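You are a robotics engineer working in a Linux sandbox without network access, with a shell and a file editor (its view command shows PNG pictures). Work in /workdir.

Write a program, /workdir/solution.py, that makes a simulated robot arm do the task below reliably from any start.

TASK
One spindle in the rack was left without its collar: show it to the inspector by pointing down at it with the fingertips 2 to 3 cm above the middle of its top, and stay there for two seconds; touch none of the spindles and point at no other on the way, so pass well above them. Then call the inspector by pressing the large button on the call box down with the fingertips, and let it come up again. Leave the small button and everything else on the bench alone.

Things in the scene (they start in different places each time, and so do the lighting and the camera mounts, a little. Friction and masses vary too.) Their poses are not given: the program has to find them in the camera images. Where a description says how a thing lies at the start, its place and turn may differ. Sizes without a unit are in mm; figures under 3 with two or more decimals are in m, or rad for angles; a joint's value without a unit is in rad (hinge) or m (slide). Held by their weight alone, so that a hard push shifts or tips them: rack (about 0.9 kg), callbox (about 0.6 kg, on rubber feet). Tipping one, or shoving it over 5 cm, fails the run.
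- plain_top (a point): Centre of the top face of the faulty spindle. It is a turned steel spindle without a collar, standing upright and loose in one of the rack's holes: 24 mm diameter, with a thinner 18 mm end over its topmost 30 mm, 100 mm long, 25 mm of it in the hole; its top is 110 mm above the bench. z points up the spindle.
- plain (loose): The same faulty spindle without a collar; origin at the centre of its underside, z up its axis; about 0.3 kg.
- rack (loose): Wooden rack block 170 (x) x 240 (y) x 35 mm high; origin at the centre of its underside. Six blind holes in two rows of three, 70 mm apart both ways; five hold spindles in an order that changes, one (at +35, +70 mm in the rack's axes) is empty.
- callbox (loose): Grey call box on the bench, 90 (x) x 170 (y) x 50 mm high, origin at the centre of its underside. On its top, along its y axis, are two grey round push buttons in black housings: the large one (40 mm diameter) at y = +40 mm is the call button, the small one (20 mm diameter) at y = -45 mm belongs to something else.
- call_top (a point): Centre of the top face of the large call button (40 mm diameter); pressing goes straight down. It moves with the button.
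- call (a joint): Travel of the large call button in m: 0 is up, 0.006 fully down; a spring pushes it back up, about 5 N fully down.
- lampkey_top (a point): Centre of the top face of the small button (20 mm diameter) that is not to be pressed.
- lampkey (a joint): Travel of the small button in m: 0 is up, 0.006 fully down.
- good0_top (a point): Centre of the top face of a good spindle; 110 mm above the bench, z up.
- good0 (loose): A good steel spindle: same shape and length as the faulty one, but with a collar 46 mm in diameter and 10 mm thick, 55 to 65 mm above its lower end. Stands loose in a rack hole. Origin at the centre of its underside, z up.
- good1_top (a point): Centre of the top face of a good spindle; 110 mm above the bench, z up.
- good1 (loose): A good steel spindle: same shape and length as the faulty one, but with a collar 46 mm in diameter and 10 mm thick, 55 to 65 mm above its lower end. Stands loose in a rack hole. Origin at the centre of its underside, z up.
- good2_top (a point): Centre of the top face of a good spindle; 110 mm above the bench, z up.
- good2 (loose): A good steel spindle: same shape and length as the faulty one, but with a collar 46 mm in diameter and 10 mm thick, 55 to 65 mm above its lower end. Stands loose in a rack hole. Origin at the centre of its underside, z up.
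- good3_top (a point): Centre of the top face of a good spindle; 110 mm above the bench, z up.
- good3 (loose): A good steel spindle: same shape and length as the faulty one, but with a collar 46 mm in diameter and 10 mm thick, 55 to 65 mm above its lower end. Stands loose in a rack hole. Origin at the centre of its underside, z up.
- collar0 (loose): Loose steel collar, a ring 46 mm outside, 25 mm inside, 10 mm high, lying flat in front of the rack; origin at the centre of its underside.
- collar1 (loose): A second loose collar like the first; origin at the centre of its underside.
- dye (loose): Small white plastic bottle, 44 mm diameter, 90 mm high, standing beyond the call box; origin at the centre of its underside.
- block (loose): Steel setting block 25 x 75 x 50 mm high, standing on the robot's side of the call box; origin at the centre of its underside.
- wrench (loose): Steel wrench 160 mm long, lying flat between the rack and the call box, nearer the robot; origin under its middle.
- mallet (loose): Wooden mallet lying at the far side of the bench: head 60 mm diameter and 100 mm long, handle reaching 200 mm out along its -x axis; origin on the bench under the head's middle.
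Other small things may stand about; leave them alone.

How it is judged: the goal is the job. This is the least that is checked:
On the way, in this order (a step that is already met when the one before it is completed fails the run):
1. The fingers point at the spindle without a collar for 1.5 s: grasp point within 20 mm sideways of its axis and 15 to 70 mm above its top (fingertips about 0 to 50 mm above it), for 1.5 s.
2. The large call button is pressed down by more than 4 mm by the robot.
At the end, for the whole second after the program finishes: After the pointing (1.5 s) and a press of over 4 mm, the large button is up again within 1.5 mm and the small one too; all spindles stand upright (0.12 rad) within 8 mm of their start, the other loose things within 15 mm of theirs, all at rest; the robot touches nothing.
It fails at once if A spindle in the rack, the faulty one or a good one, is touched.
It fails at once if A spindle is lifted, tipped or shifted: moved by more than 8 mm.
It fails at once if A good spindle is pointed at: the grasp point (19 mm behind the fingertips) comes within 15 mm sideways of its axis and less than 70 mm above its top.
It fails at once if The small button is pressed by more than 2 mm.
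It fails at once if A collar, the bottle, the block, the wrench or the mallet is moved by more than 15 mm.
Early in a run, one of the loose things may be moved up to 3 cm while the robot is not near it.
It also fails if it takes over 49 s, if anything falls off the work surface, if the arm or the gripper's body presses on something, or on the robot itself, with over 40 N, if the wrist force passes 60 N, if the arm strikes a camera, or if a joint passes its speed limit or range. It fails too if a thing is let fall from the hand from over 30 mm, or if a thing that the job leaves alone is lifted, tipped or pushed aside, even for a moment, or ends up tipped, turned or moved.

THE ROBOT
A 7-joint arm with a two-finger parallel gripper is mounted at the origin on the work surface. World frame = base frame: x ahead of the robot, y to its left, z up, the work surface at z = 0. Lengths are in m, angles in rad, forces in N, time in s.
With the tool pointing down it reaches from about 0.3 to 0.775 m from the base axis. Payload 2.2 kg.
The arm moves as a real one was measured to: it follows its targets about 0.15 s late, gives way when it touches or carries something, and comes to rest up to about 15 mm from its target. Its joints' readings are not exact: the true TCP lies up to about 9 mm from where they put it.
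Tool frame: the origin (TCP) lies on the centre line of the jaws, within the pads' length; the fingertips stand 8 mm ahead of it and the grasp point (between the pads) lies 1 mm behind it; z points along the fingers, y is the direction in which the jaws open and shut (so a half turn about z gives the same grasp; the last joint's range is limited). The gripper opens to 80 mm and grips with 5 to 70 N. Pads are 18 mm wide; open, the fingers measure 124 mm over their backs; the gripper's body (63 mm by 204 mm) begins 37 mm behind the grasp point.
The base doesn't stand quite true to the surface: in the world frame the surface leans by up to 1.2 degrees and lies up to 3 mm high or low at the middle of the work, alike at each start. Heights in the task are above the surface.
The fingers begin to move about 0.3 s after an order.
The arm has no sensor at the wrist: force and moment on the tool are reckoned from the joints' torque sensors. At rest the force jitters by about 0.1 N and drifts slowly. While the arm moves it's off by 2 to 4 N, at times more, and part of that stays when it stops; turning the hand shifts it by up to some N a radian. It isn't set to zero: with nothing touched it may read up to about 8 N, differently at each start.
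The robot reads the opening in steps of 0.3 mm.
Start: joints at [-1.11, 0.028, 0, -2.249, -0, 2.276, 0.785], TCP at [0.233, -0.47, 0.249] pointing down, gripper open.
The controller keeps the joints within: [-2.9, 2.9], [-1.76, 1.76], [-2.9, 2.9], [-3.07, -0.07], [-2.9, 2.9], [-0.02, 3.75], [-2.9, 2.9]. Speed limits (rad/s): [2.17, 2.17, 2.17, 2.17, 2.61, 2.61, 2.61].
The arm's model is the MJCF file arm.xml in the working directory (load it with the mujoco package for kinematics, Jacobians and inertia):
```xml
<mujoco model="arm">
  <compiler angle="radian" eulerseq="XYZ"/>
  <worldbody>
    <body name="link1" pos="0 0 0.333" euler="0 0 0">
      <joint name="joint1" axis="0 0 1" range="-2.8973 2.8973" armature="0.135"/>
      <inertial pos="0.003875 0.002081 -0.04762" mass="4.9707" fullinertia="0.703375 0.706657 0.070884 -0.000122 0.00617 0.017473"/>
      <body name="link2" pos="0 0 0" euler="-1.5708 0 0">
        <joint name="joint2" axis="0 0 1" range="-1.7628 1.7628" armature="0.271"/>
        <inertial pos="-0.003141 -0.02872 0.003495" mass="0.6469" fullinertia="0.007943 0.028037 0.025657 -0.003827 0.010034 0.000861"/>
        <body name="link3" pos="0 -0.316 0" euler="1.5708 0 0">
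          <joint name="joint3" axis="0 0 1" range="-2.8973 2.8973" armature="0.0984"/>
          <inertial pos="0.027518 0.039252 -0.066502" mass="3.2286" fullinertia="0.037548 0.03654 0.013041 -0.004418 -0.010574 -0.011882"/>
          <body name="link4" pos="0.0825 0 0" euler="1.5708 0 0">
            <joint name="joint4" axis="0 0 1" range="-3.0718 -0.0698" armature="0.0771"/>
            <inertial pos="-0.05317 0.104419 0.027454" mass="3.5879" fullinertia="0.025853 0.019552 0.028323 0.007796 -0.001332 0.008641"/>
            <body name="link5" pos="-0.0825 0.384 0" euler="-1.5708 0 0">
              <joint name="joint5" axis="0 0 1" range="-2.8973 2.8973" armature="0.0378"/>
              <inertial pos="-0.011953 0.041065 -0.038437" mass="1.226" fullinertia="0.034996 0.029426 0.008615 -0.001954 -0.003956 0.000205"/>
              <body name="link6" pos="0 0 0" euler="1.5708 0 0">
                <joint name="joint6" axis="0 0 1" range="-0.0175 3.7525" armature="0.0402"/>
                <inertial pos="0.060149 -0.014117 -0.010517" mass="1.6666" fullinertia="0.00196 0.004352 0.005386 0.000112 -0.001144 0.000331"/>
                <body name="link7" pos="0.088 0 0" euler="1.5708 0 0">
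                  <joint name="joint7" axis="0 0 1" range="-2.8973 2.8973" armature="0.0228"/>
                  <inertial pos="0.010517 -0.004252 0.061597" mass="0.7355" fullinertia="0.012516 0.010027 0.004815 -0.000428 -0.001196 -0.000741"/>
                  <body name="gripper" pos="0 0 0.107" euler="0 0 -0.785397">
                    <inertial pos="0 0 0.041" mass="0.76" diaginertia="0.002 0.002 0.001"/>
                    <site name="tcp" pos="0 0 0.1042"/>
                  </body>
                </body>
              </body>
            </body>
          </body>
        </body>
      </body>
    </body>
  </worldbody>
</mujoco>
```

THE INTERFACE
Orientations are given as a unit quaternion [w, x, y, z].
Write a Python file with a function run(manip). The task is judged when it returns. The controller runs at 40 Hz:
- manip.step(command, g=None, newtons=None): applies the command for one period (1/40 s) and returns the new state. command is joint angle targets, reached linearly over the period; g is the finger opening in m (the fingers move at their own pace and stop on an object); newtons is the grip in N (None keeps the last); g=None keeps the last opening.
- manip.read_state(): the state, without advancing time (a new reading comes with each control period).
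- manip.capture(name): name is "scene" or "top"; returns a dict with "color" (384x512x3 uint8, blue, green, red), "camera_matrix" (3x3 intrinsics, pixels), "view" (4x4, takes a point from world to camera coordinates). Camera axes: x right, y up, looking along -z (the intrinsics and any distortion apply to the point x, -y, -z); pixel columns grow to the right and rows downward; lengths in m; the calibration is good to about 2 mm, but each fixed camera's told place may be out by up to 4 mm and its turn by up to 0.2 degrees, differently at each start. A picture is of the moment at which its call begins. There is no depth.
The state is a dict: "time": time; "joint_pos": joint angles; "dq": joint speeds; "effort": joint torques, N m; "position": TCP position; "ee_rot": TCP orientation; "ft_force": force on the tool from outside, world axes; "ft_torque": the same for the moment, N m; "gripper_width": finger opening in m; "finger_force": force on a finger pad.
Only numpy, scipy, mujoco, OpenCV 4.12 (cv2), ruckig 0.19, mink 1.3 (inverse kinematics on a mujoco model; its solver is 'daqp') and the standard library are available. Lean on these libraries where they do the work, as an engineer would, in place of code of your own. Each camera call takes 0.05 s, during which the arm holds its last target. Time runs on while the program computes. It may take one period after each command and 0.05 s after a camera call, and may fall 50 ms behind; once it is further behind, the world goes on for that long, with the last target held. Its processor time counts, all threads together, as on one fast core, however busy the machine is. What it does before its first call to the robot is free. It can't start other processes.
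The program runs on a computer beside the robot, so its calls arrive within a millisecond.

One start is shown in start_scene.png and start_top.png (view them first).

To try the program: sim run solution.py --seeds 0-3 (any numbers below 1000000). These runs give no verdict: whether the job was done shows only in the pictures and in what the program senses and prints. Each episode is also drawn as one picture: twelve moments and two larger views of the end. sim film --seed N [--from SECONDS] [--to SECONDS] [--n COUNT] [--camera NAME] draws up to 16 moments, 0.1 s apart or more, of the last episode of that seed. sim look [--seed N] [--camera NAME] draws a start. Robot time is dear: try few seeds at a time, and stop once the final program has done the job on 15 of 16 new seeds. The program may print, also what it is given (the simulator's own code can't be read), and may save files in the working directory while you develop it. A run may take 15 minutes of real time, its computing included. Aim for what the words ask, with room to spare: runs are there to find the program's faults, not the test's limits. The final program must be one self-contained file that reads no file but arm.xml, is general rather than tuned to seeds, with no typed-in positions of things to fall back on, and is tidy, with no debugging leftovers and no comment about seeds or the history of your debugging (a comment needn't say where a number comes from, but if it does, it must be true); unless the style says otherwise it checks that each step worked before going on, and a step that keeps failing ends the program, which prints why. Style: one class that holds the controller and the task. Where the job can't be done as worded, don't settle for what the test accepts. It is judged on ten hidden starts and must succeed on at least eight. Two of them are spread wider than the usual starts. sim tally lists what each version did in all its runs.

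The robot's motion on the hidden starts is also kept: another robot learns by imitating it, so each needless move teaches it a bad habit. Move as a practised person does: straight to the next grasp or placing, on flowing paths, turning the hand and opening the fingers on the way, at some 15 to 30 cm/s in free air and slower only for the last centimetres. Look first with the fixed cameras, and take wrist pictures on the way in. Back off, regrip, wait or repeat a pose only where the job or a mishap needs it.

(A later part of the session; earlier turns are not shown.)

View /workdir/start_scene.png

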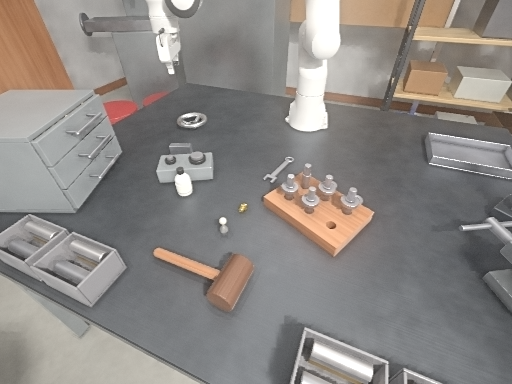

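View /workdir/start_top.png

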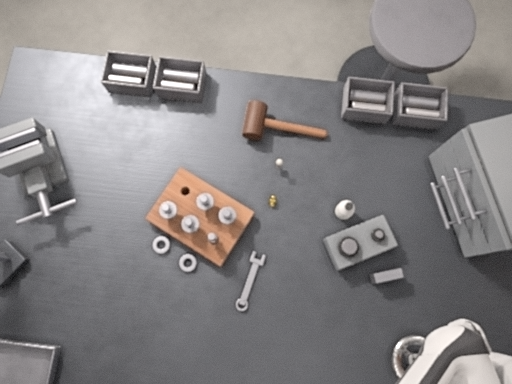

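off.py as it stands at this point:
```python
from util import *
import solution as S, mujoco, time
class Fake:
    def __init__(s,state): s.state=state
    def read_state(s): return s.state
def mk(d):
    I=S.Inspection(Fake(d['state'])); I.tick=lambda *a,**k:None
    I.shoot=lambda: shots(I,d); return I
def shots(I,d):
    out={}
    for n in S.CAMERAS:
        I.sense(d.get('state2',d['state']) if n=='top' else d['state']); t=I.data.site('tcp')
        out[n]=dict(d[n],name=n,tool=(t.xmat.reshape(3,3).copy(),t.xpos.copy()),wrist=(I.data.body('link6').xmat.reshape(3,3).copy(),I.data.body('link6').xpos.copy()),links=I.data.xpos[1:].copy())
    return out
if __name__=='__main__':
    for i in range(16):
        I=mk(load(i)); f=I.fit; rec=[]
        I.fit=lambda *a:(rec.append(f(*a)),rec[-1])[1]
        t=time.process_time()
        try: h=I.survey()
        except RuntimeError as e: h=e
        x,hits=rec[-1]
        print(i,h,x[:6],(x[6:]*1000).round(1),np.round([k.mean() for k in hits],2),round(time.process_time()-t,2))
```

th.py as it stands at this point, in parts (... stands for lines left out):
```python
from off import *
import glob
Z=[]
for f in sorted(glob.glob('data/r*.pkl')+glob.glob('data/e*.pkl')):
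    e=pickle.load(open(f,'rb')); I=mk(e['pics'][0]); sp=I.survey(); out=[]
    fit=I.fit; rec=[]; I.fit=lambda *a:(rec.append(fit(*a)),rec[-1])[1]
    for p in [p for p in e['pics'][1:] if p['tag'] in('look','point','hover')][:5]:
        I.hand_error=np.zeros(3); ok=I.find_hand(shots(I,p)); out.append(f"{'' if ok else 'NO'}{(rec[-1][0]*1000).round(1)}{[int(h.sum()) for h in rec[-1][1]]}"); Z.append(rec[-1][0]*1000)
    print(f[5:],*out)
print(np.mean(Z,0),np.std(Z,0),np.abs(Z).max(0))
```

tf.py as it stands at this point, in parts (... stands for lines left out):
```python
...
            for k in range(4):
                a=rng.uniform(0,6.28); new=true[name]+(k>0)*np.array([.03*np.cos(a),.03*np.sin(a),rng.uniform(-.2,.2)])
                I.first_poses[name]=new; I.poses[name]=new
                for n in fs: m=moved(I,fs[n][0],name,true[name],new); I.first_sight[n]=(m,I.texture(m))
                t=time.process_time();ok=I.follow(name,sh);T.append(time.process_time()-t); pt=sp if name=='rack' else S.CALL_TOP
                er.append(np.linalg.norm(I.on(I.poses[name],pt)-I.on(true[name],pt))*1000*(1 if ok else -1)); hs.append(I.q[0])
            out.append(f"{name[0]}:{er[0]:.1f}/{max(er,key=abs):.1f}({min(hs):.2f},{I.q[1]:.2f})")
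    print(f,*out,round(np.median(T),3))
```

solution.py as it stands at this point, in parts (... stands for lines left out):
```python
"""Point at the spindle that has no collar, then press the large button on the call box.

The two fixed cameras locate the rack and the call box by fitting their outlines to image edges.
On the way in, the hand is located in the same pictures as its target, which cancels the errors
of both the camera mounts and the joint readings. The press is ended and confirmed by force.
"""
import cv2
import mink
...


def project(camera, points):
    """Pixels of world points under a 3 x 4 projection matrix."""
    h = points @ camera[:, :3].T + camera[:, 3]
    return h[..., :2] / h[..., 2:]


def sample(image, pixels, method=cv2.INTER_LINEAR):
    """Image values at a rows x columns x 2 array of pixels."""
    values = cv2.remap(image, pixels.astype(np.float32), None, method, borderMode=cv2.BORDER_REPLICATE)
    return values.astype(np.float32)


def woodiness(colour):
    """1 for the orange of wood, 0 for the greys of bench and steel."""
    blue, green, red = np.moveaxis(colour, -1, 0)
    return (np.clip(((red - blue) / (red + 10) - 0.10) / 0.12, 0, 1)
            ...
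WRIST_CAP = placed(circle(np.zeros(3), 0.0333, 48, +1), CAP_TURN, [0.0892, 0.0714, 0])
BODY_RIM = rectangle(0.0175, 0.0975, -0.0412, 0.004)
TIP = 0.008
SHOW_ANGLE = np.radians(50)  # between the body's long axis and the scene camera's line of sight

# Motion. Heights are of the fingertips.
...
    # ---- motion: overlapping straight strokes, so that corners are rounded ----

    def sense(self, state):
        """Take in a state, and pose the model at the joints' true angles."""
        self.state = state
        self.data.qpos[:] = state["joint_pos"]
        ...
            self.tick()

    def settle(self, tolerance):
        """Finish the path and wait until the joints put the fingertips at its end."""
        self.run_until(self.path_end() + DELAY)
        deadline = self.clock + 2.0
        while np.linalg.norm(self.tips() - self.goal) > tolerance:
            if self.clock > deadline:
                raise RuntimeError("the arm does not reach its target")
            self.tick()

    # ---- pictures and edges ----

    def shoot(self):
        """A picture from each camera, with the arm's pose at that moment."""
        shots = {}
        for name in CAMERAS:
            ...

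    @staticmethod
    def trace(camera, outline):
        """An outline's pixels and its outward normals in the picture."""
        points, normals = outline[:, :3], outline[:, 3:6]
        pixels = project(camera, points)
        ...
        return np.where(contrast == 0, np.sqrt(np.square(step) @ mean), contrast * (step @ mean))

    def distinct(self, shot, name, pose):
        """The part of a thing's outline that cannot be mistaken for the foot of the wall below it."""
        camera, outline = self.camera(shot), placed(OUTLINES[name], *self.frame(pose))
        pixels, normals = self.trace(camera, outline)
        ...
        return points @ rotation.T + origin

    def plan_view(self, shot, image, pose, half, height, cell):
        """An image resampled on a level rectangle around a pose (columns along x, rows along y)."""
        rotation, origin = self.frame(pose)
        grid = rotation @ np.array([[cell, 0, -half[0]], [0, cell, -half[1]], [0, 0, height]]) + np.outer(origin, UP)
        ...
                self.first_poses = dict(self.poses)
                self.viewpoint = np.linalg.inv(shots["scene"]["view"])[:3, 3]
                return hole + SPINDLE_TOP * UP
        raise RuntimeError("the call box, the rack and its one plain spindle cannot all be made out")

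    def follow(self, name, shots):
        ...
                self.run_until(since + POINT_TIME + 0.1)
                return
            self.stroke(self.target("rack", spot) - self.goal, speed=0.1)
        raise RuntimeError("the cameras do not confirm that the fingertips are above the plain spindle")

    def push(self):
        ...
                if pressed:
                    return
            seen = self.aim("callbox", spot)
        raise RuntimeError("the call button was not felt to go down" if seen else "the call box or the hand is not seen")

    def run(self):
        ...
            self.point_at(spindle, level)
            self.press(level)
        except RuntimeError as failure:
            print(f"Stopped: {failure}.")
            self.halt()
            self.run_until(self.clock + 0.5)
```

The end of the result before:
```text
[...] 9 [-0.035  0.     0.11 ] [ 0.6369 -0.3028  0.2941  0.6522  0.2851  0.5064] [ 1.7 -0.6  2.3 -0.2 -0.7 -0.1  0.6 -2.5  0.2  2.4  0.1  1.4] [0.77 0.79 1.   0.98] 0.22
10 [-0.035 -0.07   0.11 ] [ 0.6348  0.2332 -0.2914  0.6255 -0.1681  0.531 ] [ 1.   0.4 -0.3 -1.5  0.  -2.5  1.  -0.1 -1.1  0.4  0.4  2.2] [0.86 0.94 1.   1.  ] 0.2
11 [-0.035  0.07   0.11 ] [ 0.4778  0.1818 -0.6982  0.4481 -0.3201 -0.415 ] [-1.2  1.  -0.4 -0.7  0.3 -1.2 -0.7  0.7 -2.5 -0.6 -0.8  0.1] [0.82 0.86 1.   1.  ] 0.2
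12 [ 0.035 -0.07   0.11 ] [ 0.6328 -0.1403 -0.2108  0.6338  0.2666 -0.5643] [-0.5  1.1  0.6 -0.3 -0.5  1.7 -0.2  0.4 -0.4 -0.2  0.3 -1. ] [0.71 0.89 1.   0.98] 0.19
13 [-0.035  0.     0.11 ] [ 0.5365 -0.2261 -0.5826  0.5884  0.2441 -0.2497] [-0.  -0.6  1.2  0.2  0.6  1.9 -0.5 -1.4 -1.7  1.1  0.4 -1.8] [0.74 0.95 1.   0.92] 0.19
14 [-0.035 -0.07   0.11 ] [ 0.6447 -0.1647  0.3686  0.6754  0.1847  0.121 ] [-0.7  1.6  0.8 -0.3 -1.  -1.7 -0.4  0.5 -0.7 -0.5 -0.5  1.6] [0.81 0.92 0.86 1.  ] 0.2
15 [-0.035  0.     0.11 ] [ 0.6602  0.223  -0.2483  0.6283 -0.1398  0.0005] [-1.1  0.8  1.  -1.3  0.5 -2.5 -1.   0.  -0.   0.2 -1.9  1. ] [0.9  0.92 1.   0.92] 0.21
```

```bash
cd /workdir; cat > solution.py <<'E'
"""Point at the spindle that has no collar, then press the large button on the call box.

The two fixed cameras locate the rack and the call box by fitting their outlines to image edges, and
look again on the way in, since either may have been moved. Over the rack they also locate the hand,
which cancels most of the error of their mounts. The press is ended and confirmed by force.
"""
import cv2
import mink
import mujoco
import numpy as np
import ruckig
from scipy.optimize import least_squares
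from scipy.spatial.transform import Rotation

UP = np.array([0.0, 0.0, 1.0])


def circle(centre, radius, count, contrast=0):
    """A level outline, as rows of point, outward normal and contrast
    (+1: brighter outside, -1: darker outside, 0: either)."""
    angle = np.linspace(0, 2 * np.pi, count, endpoint=False)
    normal = np.c_[np.cos(angle), np.sin(angle), np.zeros(count)]
    return np.c_[centre + radius * normal, normal, np.full(count, contrast)]


def rectangle(half, z, pitch):
    """The outline of a level rectangle, without its corners."""
    xs, ys = (np.linspace(0.012 - h, h - 0.012, round(2 * h / pitch)) for h in half)
    return np.array([[s * half[0], y, z, s, 0, 0, 0] for s in (-1, 1) for y in ys]
                    + [[x, s * half[1], z, 0, s, 0, 0] for s in (-1, 1) for x in xs])


def placed(outline, rotation, origin):
    return np.c_[outline[:, :3] @ rotation.T + origin, outline[:, 3:6] @ rotation.T, outline[:, 6]]


def project(camera, points):
    """Pixels of world points under a 3 x 4 projection matrix."""
    h = points @ camera[:, :3].T + camera[:, 3]
    return h[..., :2] / h[..., 2:]


def sample(image, pixels, method=cv2.INTER_LINEAR):
    """Image values at a rows x columns x 2 array of pixels."""
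    values = cv2.remap(image, pixels.astype(np.float32), None, method, borderMode=cv2.BORDER_REPLICATE)
    return values.astype(np.float32)


def woodiness(colour):
    """1 for the orange of wood, 0 for the greys of bench and steel."""
    blue, green, red = np.moveaxis(colour, -1, 0)
    return (np.clip(((red - blue) / (red + 10) - 0.10) / 0.12, 0, 1)
            * np.clip(((red - green) / (red + 10) - 0.03) / 0.07, 0, 1))


DT = 1 / 40
CAMERAS = ("scene", "top")
TRIES = 3

# The bench, z = a x + b y + c as measured, and the part of it that is searched.
BENCH_PLANE = np.array([-0.0081, 0.0145, 0.0041])
BENCH_TILT = Rotation.from_rotvec([BENCH_PLANE[1], -BENCH_PLANE[0], 0]).as_matrix()
WORK_AREA, WORK_HALF = np.array([0.55, 0, 0]), np.array([0.33, 0.56])

# The things, in their own axes. A thing's pose is (x, y, yaw) on the bench.
HALF = {"rack": np.array([0.085, 0.120]), "callbox": np.array([0.045, 0.085])}
HEIGHT = {"rack": 0.035, "callbox": 0.050}
HOLES = np.array([[x, y, 0] for x in (-0.035, 0.035) for y in (-0.07, 0, 0.07)])  # the last is empty
COLLAR_TOP, SPINDLE_TOP = 0.075, 0.110
CALL_TOP, CALL_TRAVEL, BUTTON_SPACING, HOUSING_TOP = np.array([0, 0.040, 0.072]), 0.006, 0.085, 0.062
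OUTLINES = {
    "rack": rectangle(HALF["rack"], HEIGHT["rack"], 0.008),
    "callbox": np.r_[rectangle(HALF["callbox"], HEIGHT["callbox"], 0.008), circle(CALL_TOP, 0.020, 20, -1)],
}

# The hand's marks, measured in pictures: the dark cap on top of the wrist (frame of link 6) and the
# lower rim of the gripper's body (tool frame).
CAP_TURN = Rotation.from_euler("xz", [-90, -11], degrees=True).as_matrix()
WRIST_CAP = placed(circle(np.zeros(3), 0.0333, 48, +1), CAP_TURN, [0.0892, 0.0714, 0])
BODY_RIM = rectangle([0.0175, 0.0975], -0.0412, 0.004)
SHOW_ANGLE = np.radians(50)  # between the body's long axis and the scene camera's line of sight
TIP = 0.008

# The joints' true angles less their readings, fitted to pictures and touches: an offset, and a give
# (rad per N m) under the arm's weight.
JOINT_OFFSET = np.array([1.9, -6.2, 0.7, -8.4, 23.7, -6.8, -5.3]) * 1e-3
JOINT_GIVE = np.array([0, 0.140, 0, 0.154, 0, 0, 0]) * 1e-3

# A model of the arm's own servo that matches logged motion: springs and dampers at joints and flange.
JOINT_SPRING, JOINT_DAMPER = np.diag([40, 30, 50, 25, 35, 25, 10]), np.diag([4, 6, 5, 5, 3, 2, 1])
FLANGE_SPRING, FLANGE_DAMPER = np.diag([750] * 3 + [15] * 3), np.diag([37] * 3 + [2] * 3)
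FRICTION = np.array([1.0, 1.25, 0.7, 0.9, 0.75, 0.8, 0.4])
DELAY = 0.07
TRIM_RATE, TRIM_LIMIT = 2.0, 0.05

# The motion. Gaps are below the fingertips.
POINT_GAP, POINT_TIME = 0.025, 2.1
PASS_GAP = 0.105  # over the spindles while travelling
PRESS_GAP, LEAVE_GAP = 0.014, 0.060  # over the button where the slow press begins, and at the end
FREE_SPEED, NUDGE_SPEED, PRESS_SPEED, TURN_SPEED = 0.27, 0.1, 0.025, 1.0
ACCELERATION, JERK = 0.7, 4.0
GRIP_FORCE, PRESS_FORCE, BUMP_FORCE = 10.0, 9.0, 18.0


class Inspection:
    """The controller and the task."""

    def __init__(self, manip):
        self.manip = manip
        self.model = mujoco.MjModel.from_xml_path("arm.xml")
        self.data = mujoco.MjData(self.model)
        self.ik = mink.Configuration(self.model)
        self.ik_tool = mink.FrameTask("tcp", "site", position_cost=1.0, orientation_cost=1.0)
        self.ik_posture = mink.PostureTask(self.model, cost=[0, 0, 0.05, 0, 0, 0, 0])
        self.ik_limits = [mink.ConfigurationLimit(self.model, min_distance_from_limits=0.1)]

        self.sense(manip.read_state())
        self.ik.update(self.joints)
        self.ik_posture.set_target(self.joints)
        self.clock, self.last_tick = 0.0, self.state["time"]
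        self.history = [(0.0, self.joints)]
        self.trim = np.zeros(7)

        # The path, and at its end the fingertips' position and the heading of the body's long axis.
        self.strokes = []
        self.goal = self.tips()
        long_axis = -self.frame_of(self.data.site("tcp"))[0][:, 1]
        self.heading = np.arctan2(long_axis[1], long_axis[0])

        self.mounts = {name: np.zeros(6) for name in CAMERAS}  # corrections to the cameras' told poses
        self.viewpoint = None  # of the scene camera
        self.poses, self.first_poses, self.first_sight = {}, {}, {}
        self.hand_error = np.zeros(3)  # where the cameras see the hand, less where the joints put it

    # ---- Motion: straight strokes that overlap in time, so that the corners are rounded ----

    def sense(self, state):
        """Take in a state, and pose the model at the joints' true angles."""
        self.state = state
        self.data.qpos[:] = state["joint_pos"]
        mujoco.mj_forward(self.model, self.data)
        self.joints = state["joint_pos"] + JOINT_OFFSET - JOINT_GIVE * self.data.qfrc_bias
        self.data.qpos[:] = self.joints
        mujoco.mj_kinematics(self.model, self.data)

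    @staticmethod
    def frame_of(part):
        return part.xmat.reshape(3, 3).copy(), part.xpos.copy()

    def tips(self):
        """The fingertips' position according to the joints."""
        rotation, tcp = self.frame_of(self.data.site("tcp"))
        return tcp + TIP * rotation[:, 2]

    def stroke(self, goal, speed=FREE_SPEED, start=0.0, heading=None):
        """Extend the path straight to a new goal, beginning now or at a later time. Returns when it ends."""
        shift, turn = goal - self.goal, 0.0 if heading is None else heading - self.heading
        length = max(np.linalg.norm(shift), abs(turn) * speed / TURN_SPEED, 1e-6)
        request, profile = ruckig.InputParameter(1), ruckig.Trajectory(1)
        request.current_position, request.target_position = [0.0], [length]
        request.max_velocity, request.max_acceleration, request.max_jerk = [speed], [ACCELERATION], [JERK]
        ruckig.Ruckig(1).calculate(request, profile)
        start = max(start, self.clock)
        self.strokes.append((start, profile, np.r_[shift, turn] / length, length))
        self.goal, self.heading = goal, self.heading + turn
        return start + profile.duration

    def path(self, time):
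        """Planned position, velocity and acceleration (rows) of x, y, z and heading (columns)."""
        motion = np.zeros((3, 4))
        motion[0] = *self.goal, self.heading
        for start, profile, direction, length in self.strokes:
            (done,), (speed,), (acceleration,) = profile.at_time(np.clip(time - start, 0, profile.duration))
            motion += np.outer([done - length, speed, acceleration], direction)
        return motion

    def path_end(self):
        return max((start + profile.duration for start, profile, _, _ in self.strokes), default=0.0)

    def halt(self):
        here = self.path(self.clock)[0]
        self.goal, self.heading, self.strokes = here[:3], here[3], []

    def feedforward(self, rates):
        """The offset of the joint targets that pays for inertia, damping and friction."""
        tool, flange, torque = np.zeros((6, 7)), np.zeros((6, 7)), np.zeros(7)
        mujoco.mj_jacSite(self.model, self.ik.data, tool[:3], tool[3:], self.model.site("tcp").id)
        mujoco.mj_jacBody(self.model, self.ik.data, flange[:3], flange[3:], self.model.body("gripper").id)
        tool[:, 2] = 0  # the third joint is kept still
        speed, acceleration = np.insert(rates, [3, 3], 0, axis=1) @ np.linalg.pinv(tool).T
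        mujoco.mj_crb(self.model, self.ik.data)
        mujoco.mj_mulM(self.model, self.ik.data, torque, acceleration)
        torque += (JOINT_DAMPER + flange.T @ FLANGE_DAMPER @ flange) @ speed + FRICTION * np.tanh(speed / 0.015)
        return np.linalg.solve(JOINT_SPRING + flange.T @ FLANGE_SPRING @ flange, torque)

    def tick(self, lead=0.0, trim=True):
        """One control period along the path, fingers shut. A slow trim takes out the remaining error."""
        self.sense(self.manip.read_state())
        self.clock += DT + np.clip(self.state["time"] - self.last_tick, 0, 2 * DT)
        motion = self.path(self.clock + lead)
        half = (motion[0, 3] - np.pi / 2) / 2
        self.ik_tool.set_target(mink.SE3(np.r_[0, np.cos(half), np.sin(half), 0, motion[0, :3] + TIP * UP]))
        for _ in range(2):
            rate = mink.solve_ik(self.ik, [self.ik_tool, self.ik_posture], DT, "daqp", 1e-6, limits=self.ik_limits)
            self.ik.integrate_inplace(rate, DT)
        self.history = self.history[-10:] + [(self.clock + lead, self.ik.q)]
        if trim:
            times, planned = map(np.array, zip(*self.history))
            due = np.array([np.interp(self.clock - DT - DELAY, times, q) for q in planned.T])
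            self.trim = np.clip(self.trim + TRIM_RATE * DT * (due - self.joints), -TRIM_LIMIT, TRIM_LIMIT)
        as_read = self.ik.q - (self.joints - self.state["joint_pos"])
        self.sense(self.manip.step(as_read + self.feedforward(motion[1:]) + self.trim, 0.0, GRIP_FORCE))
        self.last_tick = self.state["time"]

    def run_until(self, time):
        while self.clock < time:
            self.tick()

    def settle(self, tolerance):
        """Finish the path and wait until the joints put the fingertips at its end."""
        self.run_until(self.path_end() + DELAY)
        deadline = self.clock + 4.0
        while np.linalg.norm(self.tips() - self.goal) > tolerance:
            if self.clock > deadline:
                raise RuntimeError("the arm does not reach its target")
            self.tick()

    # ---- Pictures and edges. Long computations call tick() in between, to keep the arm moving ----

    def shoot(self):
        """A picture from each camera, with the arm's pose at that moment."""
        shots = {}
        for name in CAMERAS:
            self.tick()
            self.tick(lead=DT)  # this target is held for two more periods, during the capture
            shots[name] = dict(self.manip.capture(name), name=name, links=self.data.xpos[1:].copy(),
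                               tool=self.frame_of(self.data.site("tcp")),
                               wrist=self.frame_of(self.data.body("link6")))
        return shots

    def camera(self, shot, mount=None):
        """A picture's projection matrix, with its mount corrected by a shift and a turn."""
        mount = self.mounts[shot["name"]] if mount is None else mount
        view = shot["view"][:3] * [[1], [-1], [-1]]
        view[:, 3] += mount[:3]
        return shot["camera_matrix"] @ cv2.Rodrigues(mount[3:])[0] @ view

    def texture(self, shot):
        """A picture's fine detail, free of exposure and blanked where the arm is, and the unblanked area."""
        camera, (rotation, tcp) = self.camera(shot), shot["tool"]
        body = tcp + np.array([[0, -0.07, -0.07], [0, 0.07, -0.07]]) @ rotation.T
        limbs = [(a, b, 0.075) for a, b in zip(shot["links"][:-1], shot["links"][1:])]
        clear = np.ones(shot["color"].shape[:2], np.float32)
        for a, b, radius in limbs + [(*body, 0.045), (body.mean(0), tcp, 0.02)]:
            depth = min(camera[2] @ np.r_[a, 1], camera[2] @ np.r_[b, 1])
            ends = project(camera, np.array([a, b])).astype(int).tolist()
            cv2.line(clear, *ends, 0, int(2 * radius * shot["camera_matrix"][0, 0] / depth))
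        grey = np.log(cv2.cvtColor(shot["color"], cv2.COLOR_BGR2GRAY).astype(np.float32) + 20)
        detail = cv2.GaussianBlur(grey, None, 0.8) - cv2.GaussianBlur(grey, None, 2.0)
        return np.tanh(detail / 0.06) * clear, clear

    @staticmethod
    def trace(camera, outline):
        """An outline's pixels and its outward normals in the picture."""
        points, normals = outline[:, :3], outline[:, 3:6]
        pixels = project(camera, points)
        along = project(camera, points + 1e-3 * np.cross(UP, normals)) - pixels
        across = along[:, ::-1] * [1, -1] / np.linalg.norm(along, axis=1, keepdims=True)
        outward = ((project(camera, points + 1e-3 * normals) - pixels) * across).sum(1)
        return pixels, across * np.sign(outward)[:, None]

    def edges(self, shot, camera, outline, reach):
        """The strongest edge within reach (pixels) of each point: its place, its normal, whether found."""
        pixels, normals = self.trace(camera, outline)
        offsets = np.arange(-reach - 0.5, reach + 0.51, 0.25)
        profile = sample(shot["color"], pixels[:, None] + offsets[:, None] * normals[:, None], cv2.INTER_CUBIC)
        step, contrast = profile[:, 4:] - profile[:, :-4], outline[:, 6:]
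        slope = np.where(contrast == 0, np.sqrt(np.square(step).mean(2)), contrast * step.mean(2))
        best = slope.argmax(1)
        inner = np.clip(best, 1, slope.shape[1] - 2)
        before, peak, after = (slope[np.arange(len(slope)), inner + k] for k in (-1, 0, 1))
        offset = offsets[inner + 2] + 0.125 * (before - after) / np.minimum(before - 2 * peak + after, -1e-3)
        in_view = ((pixels > 3) & (pixels < np.array(shot["color"].shape[1::-1]) - 4)).all(1)
        return pixels + offset[:, None] * normals, normals, (best == inner) & (peak > 6) & in_view

    def fit(self, shots, views, start, spread, reaches):
        """Fit parameters to edges. views(x) gives a camera and an outline for each shot, and spread is
        the uncertainty of start. Returns the parameters and each outline's share that lies on edges."""
        z = np.zeros(len(start))
        for reach in reaches:
            seen = [self.edges(shot, *view, reach) for shot, view in zip(shots, views(start + z * spread))]

            def misses(z):
                return [np.where(found, ((project(camera, outline[:, :3]) - at) * normals).sum(1), 2 * reach)
                        for (camera, outline), (at, normals, found) in zip(views(start + z * spread), seen)]

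            def residuals(z):  # a Cauchy loss on the edges, and a plain one on the prior
                miss, scale = np.concatenate(misses(z)), reach / 3
                return np.r_[np.sign(miss) * scale * np.sqrt(np.log1p((miss / scale) ** 2)), 0.7 * z]

            z = least_squares(residuals, z, max_nfev=6, ftol=1e-4).x
            self.tick()
        return start + z * spread, [np.mean(np.abs(miss) < 0.8) for miss in misses(z)]

    # ---- Finding the things and the hand ----

    @staticmethod
    def frame(pose):
        """Rotation and origin of a thing that stands on the bench."""
        x, y, yaw = pose
        cos, sin = np.cos(yaw), np.sin(yaw)
        turn = np.array([[cos, -sin, 0], [sin, cos, 0], [0, 0, 1]])
        return BENCH_TILT @ turn, np.array([x, y, BENCH_PLANE @ (x, y, 1)])

    def on(self, pose, points):
        """World positions of points given in a thing's axes."""
        rotation, origin = self.frame(pose)
        return points @ rotation.T + origin

    def plan_view(self, shot, image, pose, half, height, cell):
        """An image resampled on a level rectangle around a pose (columns along x, rows along y)."""
        rotation, origin = self.frame(pose)
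        grid = rotation @ np.array([[cell, 0, -half[0]], [0, cell, -half[1]], [0, 0, height]]) + np.outer(origin, UP)
        size = [round(2 * h / cell) + 1 for h in half]
        plan = cv2.warpPerspective(image, self.camera(shot) @ np.r_[grid, [UP]], size,
                                   flags=cv2.INTER_LINEAR | cv2.WARP_INVERSE_MAP, borderMode=cv2.BORDER_REPLICATE)
        return plan.astype(np.float32)

    def spot_rack(self, shot):
        """Rough pose, but for a half turn, of the wooden rectangle that has the rack's size."""
        cell, band = 0.005, 0.025
        wood = woodiness(self.plan_view(shot, shot["color"], WORK_AREA, WORK_HALF, HEIGHT["rack"], cell))
        x, y = np.meshgrid(*[np.arange(-36, 37) * cell] * 2)
        matches = []
        for yaw in np.radians(np.arange(-90, 90, 5)):
            beyond = np.maximum(abs(x * np.cos(yaw) + y * np.sin(yaw)) - HALF["rack"][0],
                                abs(y * np.cos(yaw) - x * np.sin(yaw)) - HALF["rack"][1])
            inside, outside = (beyond < 0) & (beyond > -band), (beyond > cell) & (beyond < band)
            kernel = (inside / inside.sum() - outside / outside.sum()).astype(np.float32)
            _, score, _, peak = cv2.minMaxLoc(cv2.filter2D(wood, -1, kernel, borderType=cv2.BORDER_CONSTANT))
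            matches.append((score, *(WORK_AREA[:2] - WORK_HALF + np.array(peak) * cell), yaw))
        return np.array(max(matches)[1:])

    def spot_callbox(self, shot):
        """Rough pose of a large and a small dark ring on an evenly shaded face."""
        cell = 0.0025
        grey = np.log(self.plan_view(shot, shot["color"], WORK_AREA, WORK_HALF, HOUSING_TOP, cell).mean(2) + 10)
        radius = np.hypot(*np.meshgrid(*[np.arange(-16, 17) * cell] * 2))

        def dark_ring(*radii):
            kernels = [np.exp(-0.5 * ((radius - r) / 0.0015) ** 2).astype(np.float32) for r in radii]
            inner, ring, outer = (cv2.filter2D(grey, -1, kernel / kernel.sum()) for kernel in kernels)
            return np.minimum(inner, outer) - ring

        large = dark_ring(0.014, 0.024, 0.035)
        small = cv2.dilate(dark_ring(0.003, 0.014, 0.025), np.ones((3, 3)))
        peaks = np.argwhere(large == cv2.dilate(large, np.ones((9, 9))))
        peaks = peaks[np.argsort(-large[tuple(peaks.T)])[:20], ::-1]
        yaws = np.radians(np.arange(-180, 180, 2))
        axes = np.c_[-np.sin(yaws), np.cos(yaws)]
        partners = sample(small, peaks[:, None] - axes * BUTTON_SPACING / cell)
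        face = rectangle(HALF["callbox"] - 0.008, HEIGHT["callbox"], 0.008)[:, :3]
        matches = []
        for peak, partner in zip(peaks, partners):
            k = partner.argmax()
            pose = np.r_[WORK_AREA[:2] - WORK_HALF + peak * cell - CALL_TOP[1] * axes[k], yaws[k]]
            shade = sample(shot["color"], project(self.camera(shot), self.on(pose, face))[None]).mean(2)
            matches.append((min(large[peak[1], peak[0]], partner[k]) - np.log(shade + 10).std(), *pose))
        return np.array(max(matches)[1:])

    def distinct(self, shot, name, pose):
        """The part of a thing's outline that cannot be mistaken for the foot of the wall below it."""
        camera, outline = self.camera(shot), placed(OUTLINES[name], *self.frame(pose))
        pixels, normals = self.trace(camera, outline)
        wall = ((project(camera, outline[:, :3] - HEIGHT[name] * UP) - pixels) * normals).sum(1)
        return OUTLINES[name][(wall < 0.7) | (wall > 6) | (outline[:, 6] != 0)]

    def plain_hole(self, shot, camera, pose):
        """The hole (rack's axes) of the spindle without a collar, or None if the picture is not clear."""
        def colours(radius, height):
            rings = HOLES[:, None] + circle(height * UP, radius, 24)[:, :3]
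            return sample(shot["color"], project(camera, self.on(pose, rings)))

        bare = woodiness(colours(0.018, COLLAR_TOP)).mean(1)
        order = np.argsort(-bare)
        if bare[order[1]] - bare[order[2]] < 0.25:
            return None
        # Of the two places without a collar, the one with less blue (no steel) is the empty hole.
        blue = colours(0.004, SPINDLE_TOP)[..., 0].mean(1) + colours(0.004, HEIGHT["rack"])[..., 0].mean(1)
        empty, plain = sorted(order[:2], key=lambda hole: blue[hole])
        return HOLES[plain] if np.allclose(HOLES[empty], HOLES[-1]) or np.allclose(HOLES[empty], -HOLES[-1]) else None

    def survey(self):
        """Locate both things while bringing the cameras into agreement. Returns the plain spindle's top
        in the rack's axes."""
        spread = np.r_[[0.02, 0.02, 0.2] * 2, ([0.0023] * 3 + [0.002] * 3) * 2]  # two poses, two mounts
        for _ in range(TRIES):
            shots = self.shoot()
            rough = {"rack": self.spot_rack(shots["top"]), "callbox": self.spot_callbox(shots["top"])}
            parts = [(shot, name, self.distinct(shot, name, pose))
                     for shot in shots.values() for name, pose in rough.items()]

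            def unpack(x):
                return dict(zip(rough, x[:6].reshape(2, 3))), dict(zip(CAMERAS, x[6:].reshape(2, 6)))

            def views(x):
                poses, mounts = unpack(x)
                return [(self.camera(shot, mounts[shot["name"]]), placed(part, *self.frame(poses[name])))
                        for shot, name, part in parts]

            start = np.r_[rough["rack"], rough["callbox"], np.zeros(12)]
            x, shares = self.fit([shot for shot, _, _ in parts], views, start, spread, (5, 3, 1.5, 1.5))
            poses, mounts = unpack(x)
            hole = self.plain_hole(shots["top"], self.camera(shots["top"], mounts["top"]), poses["rack"])
            agreement = np.reshape(shares, (2, 2)).mean(0).min()
            if hole is not None and agreement > 0.5 and np.abs(x[6:] / spread[6:]).max() < 3.5:
                self.poses, self.first_poses, self.mounts = poses, dict(poses), mounts
                self.first_sight = {name: (shot, self.texture(shot)[0]) for name, shot in shots.items()}
                self.viewpoint = np.linalg.inv(shots["scene"]["view"])[:3, 3]
                return hole + SPINDLE_TOP * UP
        raise RuntimeError("the call box, the rack and its one plain spindle cannot all be made out")

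    def follow(self, name, shots):
        """Find a thing again by matching its first pictures. Returns whether it was seen."""
        cell, reach = 0.002, 0.040
        first, half = self.first_poses[name], HALF[name] + 0.006

        def patches(pictures, pose, margin=0.0):
            return np.dstack([self.plan_view(shot, image, pose, half + margin, HEIGHT[name], cell)
                              for shot, image in pictures])

        details, clears = (list(zip(shots.values(), images)) for images in zip(*map(self.texture, shots.values())))
        template = patches(self.first_sight.values(), first)
        matches = []
        for k, turn in enumerate(np.radians(np.arange(-14, 15, 2))):
            if k % 8 == 0:
                self.tick()
            pose = first + turn * UP
            _, score, _, peak = cv2.minMaxLoc(cv2.matchTemplate(patches(details, pose, reach), template, cv2.TM_CCORR))
            matches.append((score, *self.on(pose, np.r_[np.array(peak) * cell - reach, 0])[:2], pose[2]))

        score, *pose = max(matches)
        visible = np.sum(template ** 2 * patches(clears, pose))
        present = np.sum(patches(details, pose) ** 2)
        seen = visible > 0.15 * np.sum(template ** 2) and score > 0.55 * np.sqrt(visible * present)
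        if seen:
            self.poses[name] = np.array(pose)
        return seen

    def find_hand(self, shots):
        """Refine the hand's place from the body's near rim (scene) and the wrist's cap (top), if both show."""
        rim = placed(BODY_RIM, *shots["scene"]["tool"])
        sight = self.viewpoint - rim[:, :3]
        facing = (rim[:, 3:6] * sight).sum(1) > 0.25 * np.linalg.norm(sight, axis=1)
        parts = [(self.camera(shots["scene"]), rim[facing]),
                 (self.camera(shots["top"]), placed(WRIST_CAP, *shots["top"]["wrist"]))]
        error, shares = self.fit([shots["scene"], shots["top"]],
                                 lambda x: [(camera, placed(part, np.eye(3), x)) for camera, part in parts],
                                 self.hand_error, np.array([0.004, 0.004, 0.002]), (4, 2.5, 1.5))
        if min(shares) > 0.5 and np.linalg.norm(error) < 0.015:
            self.hand_error = error

    # ---- The task ----

    def target(self, name, point):
        """Where the joints must put the fingertips for them to be at a point of a thing."""
        return self.on(self.poses[name], point) - self.hand_error

    def approach(self, goal, heading, level, start=0.0):
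        """Cross at the passing level and curve down to a goal. Returns as the arm begins to slow."""
        arrival = self.stroke(np.r_[goal[:2], level], start=start, heading=heading)
        self.stroke(goal, start=arrival - 0.5)
        self.run_until(arrival - 0.6)

    def showing_heading(self, goal):
        """A heading that shows the body's side to the scene camera and keeps the last joint in range."""
        x, y, _ = self.viewpoint - goal
        heading = np.arctan2(y, x) - SHOW_ANGLE
        return heading if heading > np.arctan2(goal[1], goal[0]) - 0.25 else heading + 2 * SHOW_ANGLE

    def look_at_rack(self):
        shots = self.shoot()
        seen = self.follow("rack", shots)
        self.find_hand(shots)
        return seen

    def point_at(self, spindle, level):
        spot = spindle + POINT_GAP * UP
        goal = self.target("rack", spot)
        self.approach(goal, self.showing_heading(goal), level)
        self.look_at_rack()
        for _ in range(TRIES):
            self.stroke(self.target("rack", spot), NUDGE_SPEED)
            self.settle(0.002)
            since = self.clock
            if self.state["gripper_width"] > 0.004:
                raise RuntimeError("the fingers do not shut")
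            if self.look_at_rack() and np.abs(self.target("rack", spot) - self.tips()).max() < 0.003:
                self.run_until(since + POINT_TIME - 0.5)
                self.follow("callbox", self.shoot())
                self.run_until(since + POINT_TIME)
                return
        raise RuntimeError("the cameras do not confirm that the fingertips are above the plain spindle")

    def push(self):
        """Go on down, slowly, to the button's stop. Returns whether its spring and its stop were felt."""
        top = self.target("callbox", CALL_TOP)
        end = self.stroke(top - (CALL_TRAVEL + 0.016) * UP, PRESS_SPEED, start=self.path_end() - 0.2)
        heights, forces = [], []
        idle, limit, close = self.state["ft_force"][2], BUMP_FORCE, False
        while not forces or forces[-1] - idle < limit:
            if self.clock > end + DELAY:
                return False
            self.tick(trim=not close)
            heights.append(self.tips()[2] - top[2])
            forces.append(self.state["ft_force"][2])
            if not close and heights[-1] < 0.006:
                idle, limit, close = np.median(forces[-8:]), PRESS_FORCE, True
        above_stop = np.array(heights) - heights[-1]
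        spring = np.array(forces)[(above_stop > 0.001) & (above_stop < 0.005)] - idle
        return abs(heights[-1] + CALL_TRAVEL) < 0.005 and len(spring) > 0 and spring.mean() > 1.0

    def release(self):
        """Lift straight off the button, leaving it free to come up."""
        self.halt()
        self.stroke(self.target("callbox", CALL_TOP + LEAVE_GAP * UP), start=self.clock + 0.1)
        clear = self.target("callbox", CALL_TOP + PRESS_GAP * UP)[2]
        while self.tips()[2] < clear and self.clock < self.path_end():
            self.tick(trim=False)
        self.settle(0.01)

    def press(self, level):
        spot = CALL_TOP + PRESS_GAP * UP
        goal = self.target("callbox", spot)
        risen = self.stroke(np.r_[self.goal[:2], level])
        # With its long axis towards the robot's base, the gripper's body stays clear of the rack.
        self.approach(goal, np.arctan2(goal[1], goal[0]), level, start=risen - 0.45)
        for _ in range(TRIES):
            seen = self.follow("callbox", self.shoot())
            if seen:
                self.stroke(self.target("callbox", spot), NUDGE_SPEED)
                pressed = self.push()
                self.release()
                if pressed:
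                    return
        raise RuntimeError("the call button was not felt to go down" if seen else "the call box is not seen")

    def run(self):
        try:
            spindle = self.survey()
            level = self.target("rack", spindle)[2] + PASS_GAP
            self.point_at(spindle, level)
            self.press(level)
        except RuntimeError as failure:
            print(f"Stopped: {failure}.")
            self.run_until(self.path_end() + DELAY)


def run(manip):
    Inspection(manip).run()
E
awk 'length>120' solution.py
sed -i 's/S.HEIGHTS/S.HEIGHT/; s/(m,I.texture(m))/(m,I.texture(m)[0])/; s/hs.append(I.q\[0\])/hs.append(0)/; s/({min(hs):.2f},{I.q\[1\]:.2f})//' tf.py
sed -i 's/\[int(h.sum()) for h in rec\[-1\]\[1\]\]/np.round(rec[-1][1],2)/; s/{.. if ok else .NO.}//' th.py
python off.py | cut -c1-25,140-; python tf.py; python th.py
cat > marg.py <<'E'
from off import *
import builtins,glob
fs=sorted(glob.glob('data/s*.pkl'))+sorted(glob.glob('data/r*.pkl'))
for f in fs:
    d=pickle.load(open(f,'rb')); d=d['pics'][0] if 'pics' in d else d
    I=mk(d); rec=[]
    def mx(*a,**k):
        if len(a)==1 and isinstance(a[0],list) and len(a[0])==20: rec.append(sorted(a[0])[::-1][:2])
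        return builtins.max(*a,**k)
    S.max=mx; I.survey(); sh=shots(I,d)['top']; cam=I.camera(sh)
    col=lambda r,h:S.sample(sh['color'],S.project(cam,I.on(I.poses['rack'],S.HOLES[:,None]+S.circle(h*S.UP,r,24)[:,:3])))
    b=S.woodiness(col(.018,.075)).mean(1);o=np.argsort(-b);bl=col(.004,.11)[...,0].mean(1)+col(.004,.035)[...,0].mean(1)
    print(f,round(rec[0][0][0],2),round(rec[0][1][0],2),b[o].round(2),np.sort(bl[o[:2]]).round())
E
python marg.py
```

```text
0 [-0.035  0.     0.11 ] .77 0.88 0.99 1.  ] 0.18
1 [ 0.035 -0.07   0.11 ] .88 0.64 1.   1.  ] 0.19
2 [0.035 0.    0.11 ] [ 0 0.9  0.95 1.  ] 0.17
3 [-0.035 -0.07   0.11 ] .65 0.92 1.   0.96] 0.19
4 [-0.035 -0.07   0.11 ] .76 0.92 1.   1.  ] 0.18
5 [0.035 0.    0.11 ] [ 0 0.93 0.98 1.  ] 0.19
6 [-0.035  0.07   0.11 ] .81 0.92 1.   1.  ] 0.17
7 [ 0.035 -0.07   0.11 ] .78 0.89 1.   0.98] 0.17
8 [-0.035  0.07   0.11 ] .9  0.94 1.   0.95] 0.16
9 [-0.035  0.     0.11 ] .77 0.79 1.   0.98] 0.16
10 [-0.035 -0.07   0.11 ]0.86 0.94 1.   1.  ] 0.16
11 [-0.035  0.07   0.11 ]0.8  0.87 1.   1.  ] 0.17
12 [ 0.035 -0.07   0.11 ]0.71 0.89 1.   0.98] 0.16
13 [-0.035  0.     0.11 ]0.74 0.95 1.   0.92] 0.16
14 [-0.035 -0.07   0.11 ]0.81 0.92 0.86 1.  ] 0.16
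15 [-0.035  0.     0.11 ]0.9  0.92 1.   0.92] 0.15
data/e16002.pkl r:0.0/0.7 c:0.0/1.4 c:0.0/1.0 0.022
data/e52433.pkl r:0.0/2.4 c:0.0/1.0 c:0.0/1.2 0.025
data/e61058.pkl r:0.0/1.1 c:0.0/1.0 c:0.0/1.3 0.026
data/e62592.pkl r:0.0/1.0 c:0.0/0.8 c:0.0/1.1 0.028
data/r17914.pkl r:0.0/0.8 c:0.0/0.7 r:0.0/1.2 c:0.0/0.8 r:0.0/1.7 c:0.0/1.1 c:0.0/1.4 0.028
data/r29793.pkl r:0.0/1.1 c:0.0/1.2 r:0.0/1.9 c:0.0/0.9 r:0.0/1.1 c:0.0/1.4 c:0.0/1.5 0.029
data/r30275.pkl r:0.0/1.0 c:0.0/0.6 r:0.0/1.2 c:0.0/1.2 r:0.0/1.5 c:0.0/1.3 c:0.0/0.8 c:0.0/1.7 c:0.0/1.1 c:0.0/1.2 0.027
data/r35423.pkl r:0.0/1.3 c:0.0/1.0 r:0.0/2.1 c:0.0/1.2 r:0.0/0.9 c:0.0/1.7 c:0.0/1.0 0.028
data/r40412.pkl r:0.0/1.7 c:0.0/1.2 r:0.0/1.9 c:0.0/0.9 r:0.0/0.8 c:0.0/1.1 r:0.0/0.8 c:0.0/1.4 c:0.0/0.9 0.029
data/r81444.pkl r:0.0/1.8 c:0.0/0.7 r:0.0/1.4 c:0.0/0.9 r:0.0/1.7 c:0.0/1.3 c:0.0/1.1 c:0.0/1.8 c:0.0/1.1 c:0.0/1.6 0.028
data/r86217.pkl r:0.0/1.8 c:0.0/1.4 r:0.0/1.9 c:0.0/1.1 r:0.0/2.2 c:0.0/0.7 c:0.0/1.7 0.03
data/r87221.pkl r:0.0/1.3 c:0.0/1.3 r:0.0/1.3 c:0.0/0.9 r:0.0/2.1 c:0.0/1.1 c:0.0/1.0 0.03
data/r89980.pkl r:0.0/1.1 c:0.0/1.0 r:0.0/1.8 c:0.0/1.1 r:0.0/1.1 c:0.0/1.0 r:0.0/0.9 c:0.0/1.1 c:0.0/1.1 0.031
e16002.pkl [1.5 1.8 0.1][1. 1.] [1.7 1.3 0.3][0.74 0.98]
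e52433.pkl [ 0.8 -0.9 -0.1][0.93 1.  ] [ 0.9 -0.2  3. ][0.85 1.  ]
e61058.pkl [-1.8  2.3 -0.1][0.83 0.96] [-1.8  2.  -0.4][0.89 1.  ]
e62592.pkl [ 1.8 -0.  -0. ][1.   0.98] [ 1.3 -0.2  0.7][0.88 1.  ]
r17914.pkl [ 2.3 -1.9 -0.1][0.64 0.98] [ 2.8 -0.8 -0.7][0.9  0.98] [ 2.8 -0.9 -0.6][0.91 1.  ] [ 2.1 -0.7 -0.7][0.83 0.96]
r29793.pkl [-1.7 -2.7  0. ][0.67 0.79] [-1.8 -1.6 -0.4][0.91 1.  ] [-1.8 -1.6 -0.4][0.93 1.  ] [-0.2  0.7  0. ][0.79 0.65]
r30275.pkl [ 0.3  1.4 -0.6][0.93 0.96] [ 0.7  2.1 -0.4][0.74 1.  ] [ 0.7  2.1 -0.3][0.79 0.92] [0.5 0.4 1.2][0.93 0.96] [0.4 1.9 1.2][0.91 0.96]
r35423.pkl [-1.   0.4 -0.3][0.95 1.  ] [-1.5  0.1 -0.7][0.91 1.  ] [-1.6  0.2 -0.5][0.88 1.  ] [-1.7 -0.   1.1][0.81 1.  ]
r40412.pkl [ 2.5  1.5 -1.5][0.9  0.98] [ 2.4  1.3 -1.4][0.97 1.  ] [ 2.4  1.6 -1.1][0.95 1.  ] [ 2.3  1.5 -1.2][0.98 1.  ] [ 3.1  1.4 -1.4][0.67 1.  ]
r81444.pkl [-1.3  0.2 -0.1][0.91 1.  ] [-1.1 -0.1 -0.5][0.98 0.94] [-1.2 -0.  -0.5][1.   0.98] [-1.7 -0.1  0.5][0.95 0.98] [-1.3  0.3  0. ][0.98 1.  ]
r86217.pkl [0.7 0.6 0.3][0.84 0.94] [ 0.4  0.5 -1.2][0.88 1.  ] [ 0.3  0.6 -1.4][0.84 1.  ] [1.3 0.1 0.7][0.88 0.96]
r87221.pkl [-0.1  0.2 -2.2][0.95 1.  ] [ 0.   0.2 -1.9][0.86 0.92] [-0.1  0.2 -1.9][0.83 0.94] [1.2 0.3 0.8][0.79 0.96]
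r89980.pkl [ 0.9 -0.7  0.5][0.69 1.  ] [ 0.9 -0.6  0.4][0.76 1.  ] [ 1.  -0.3  0.1][0.83 1.  ] [ 0.9 -0.6  0.5][0.78 0.98] [ 1.5 -1.  -2.9][0.71 0.98]
[ 0.4343  0.2554 -0.2874] [1.4888 1.1087 1.0029] [3.1339 2.7041 3.0044]
data/s0.pkl 0.58 0.03 [1. 1. 0. 0. 0. 0.] [131. 343.]
data/s1.pkl 0.46 -0.06 [1.   0.95 0.   0.   0.   0.  ] [185. 330.]
data/s10.pkl 0.53 -0.04 [1.   1.   0.1  0.05 0.05 0.01] [155. 276.]
data/s11.pkl 0.38 0.05 [1.   1.   0.03 0.01 0.   0.  ] [134. 272.]
data/s12.pkl 0.41 0.01 [1.  0.9 0.  0.  0.  0. ] [125. 306.]
data/s13.pkl 0.32 -0.09 [1. 1. 0. 0. 0. 0.] [148. 340.]
data/s14.pkl 0.46 -0.04 [1.  0.8 0.  0.  0.  0. ] [170. 343.]
data/s15.pkl 0.15 -0.04 [1.   0.92 0.01 0.   0.   0.  ] [135. 313.]
data/s2.pkl 0.61 0.02 [1.   0.94 0.   0.   0.   0.  ] [140. 318.]
data/s3.pkl 0.38 -0.08 [1.   0.93 0.03 0.02 0.01 0.  ] [130. 242.]
data/s4.pkl 0.47 -0.01 [1.   1.   0.04 0.04 0.03 0.01] [220. 307.]
data/s5.pkl 0.47 -0.03 [1. 1. 0. 0. 0. 0.] [109. 252.]
data/s6.pkl 0.38 -0.06 [1.   1.   0.03 0.02 0.   0.  ] [201. 384.]
data/s7.pkl 0.42 -0.06 [1.   0.97 0.   0.   0.   0.  ] [143. 291.]
data/s8.pkl 0.4 -0.01 [1. 1. 0. 0. 0. 0.] [141. 297.]
data/s9.pkl 0.57 -0.07 [1.   0.92 0.03 0.03 0.01 0.01] [132. 256.]
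data/r17914.pkl 0.41 -0.02 [1. 1. 0. 0. 0. 0.] [141. 298.]
data/r29793.pkl 0.39 0.06 [1.   1.   0.02 0.   0.   0.  ] [135. 272.]
data/r30275.pkl 0.57 -0.07 [1.   0.92 0.03 0.02 0.01 0.  ] [129. 256.]
data/r35423.pkl 0.47 -0.01 [1.   1.   0.04 0.04 0.02 0.01] [220. 309.]
data/r40412.pkl 0.47 -0.04 [1. 1. 0. 0. 0. 0.] [108. 253.]
data/r81444.pkl 0.42 -0.06 [1.   0.97 0.   0.   0.   0.  ] [142. 292.]
data/r86217.pkl 0.38 -0.06 [1.   1.   0.03 0.01 0.   0.  ] [202. 384.]
data/r87221.pkl 0.4 0.01 [1.   0.89 0.   0.   0.   0.  ] [122. 307.]
data/r89980.pkl 0.53 -0.06 [1.   1.   0.1  0.04 0.04 0.  ] [155. 276.]
```

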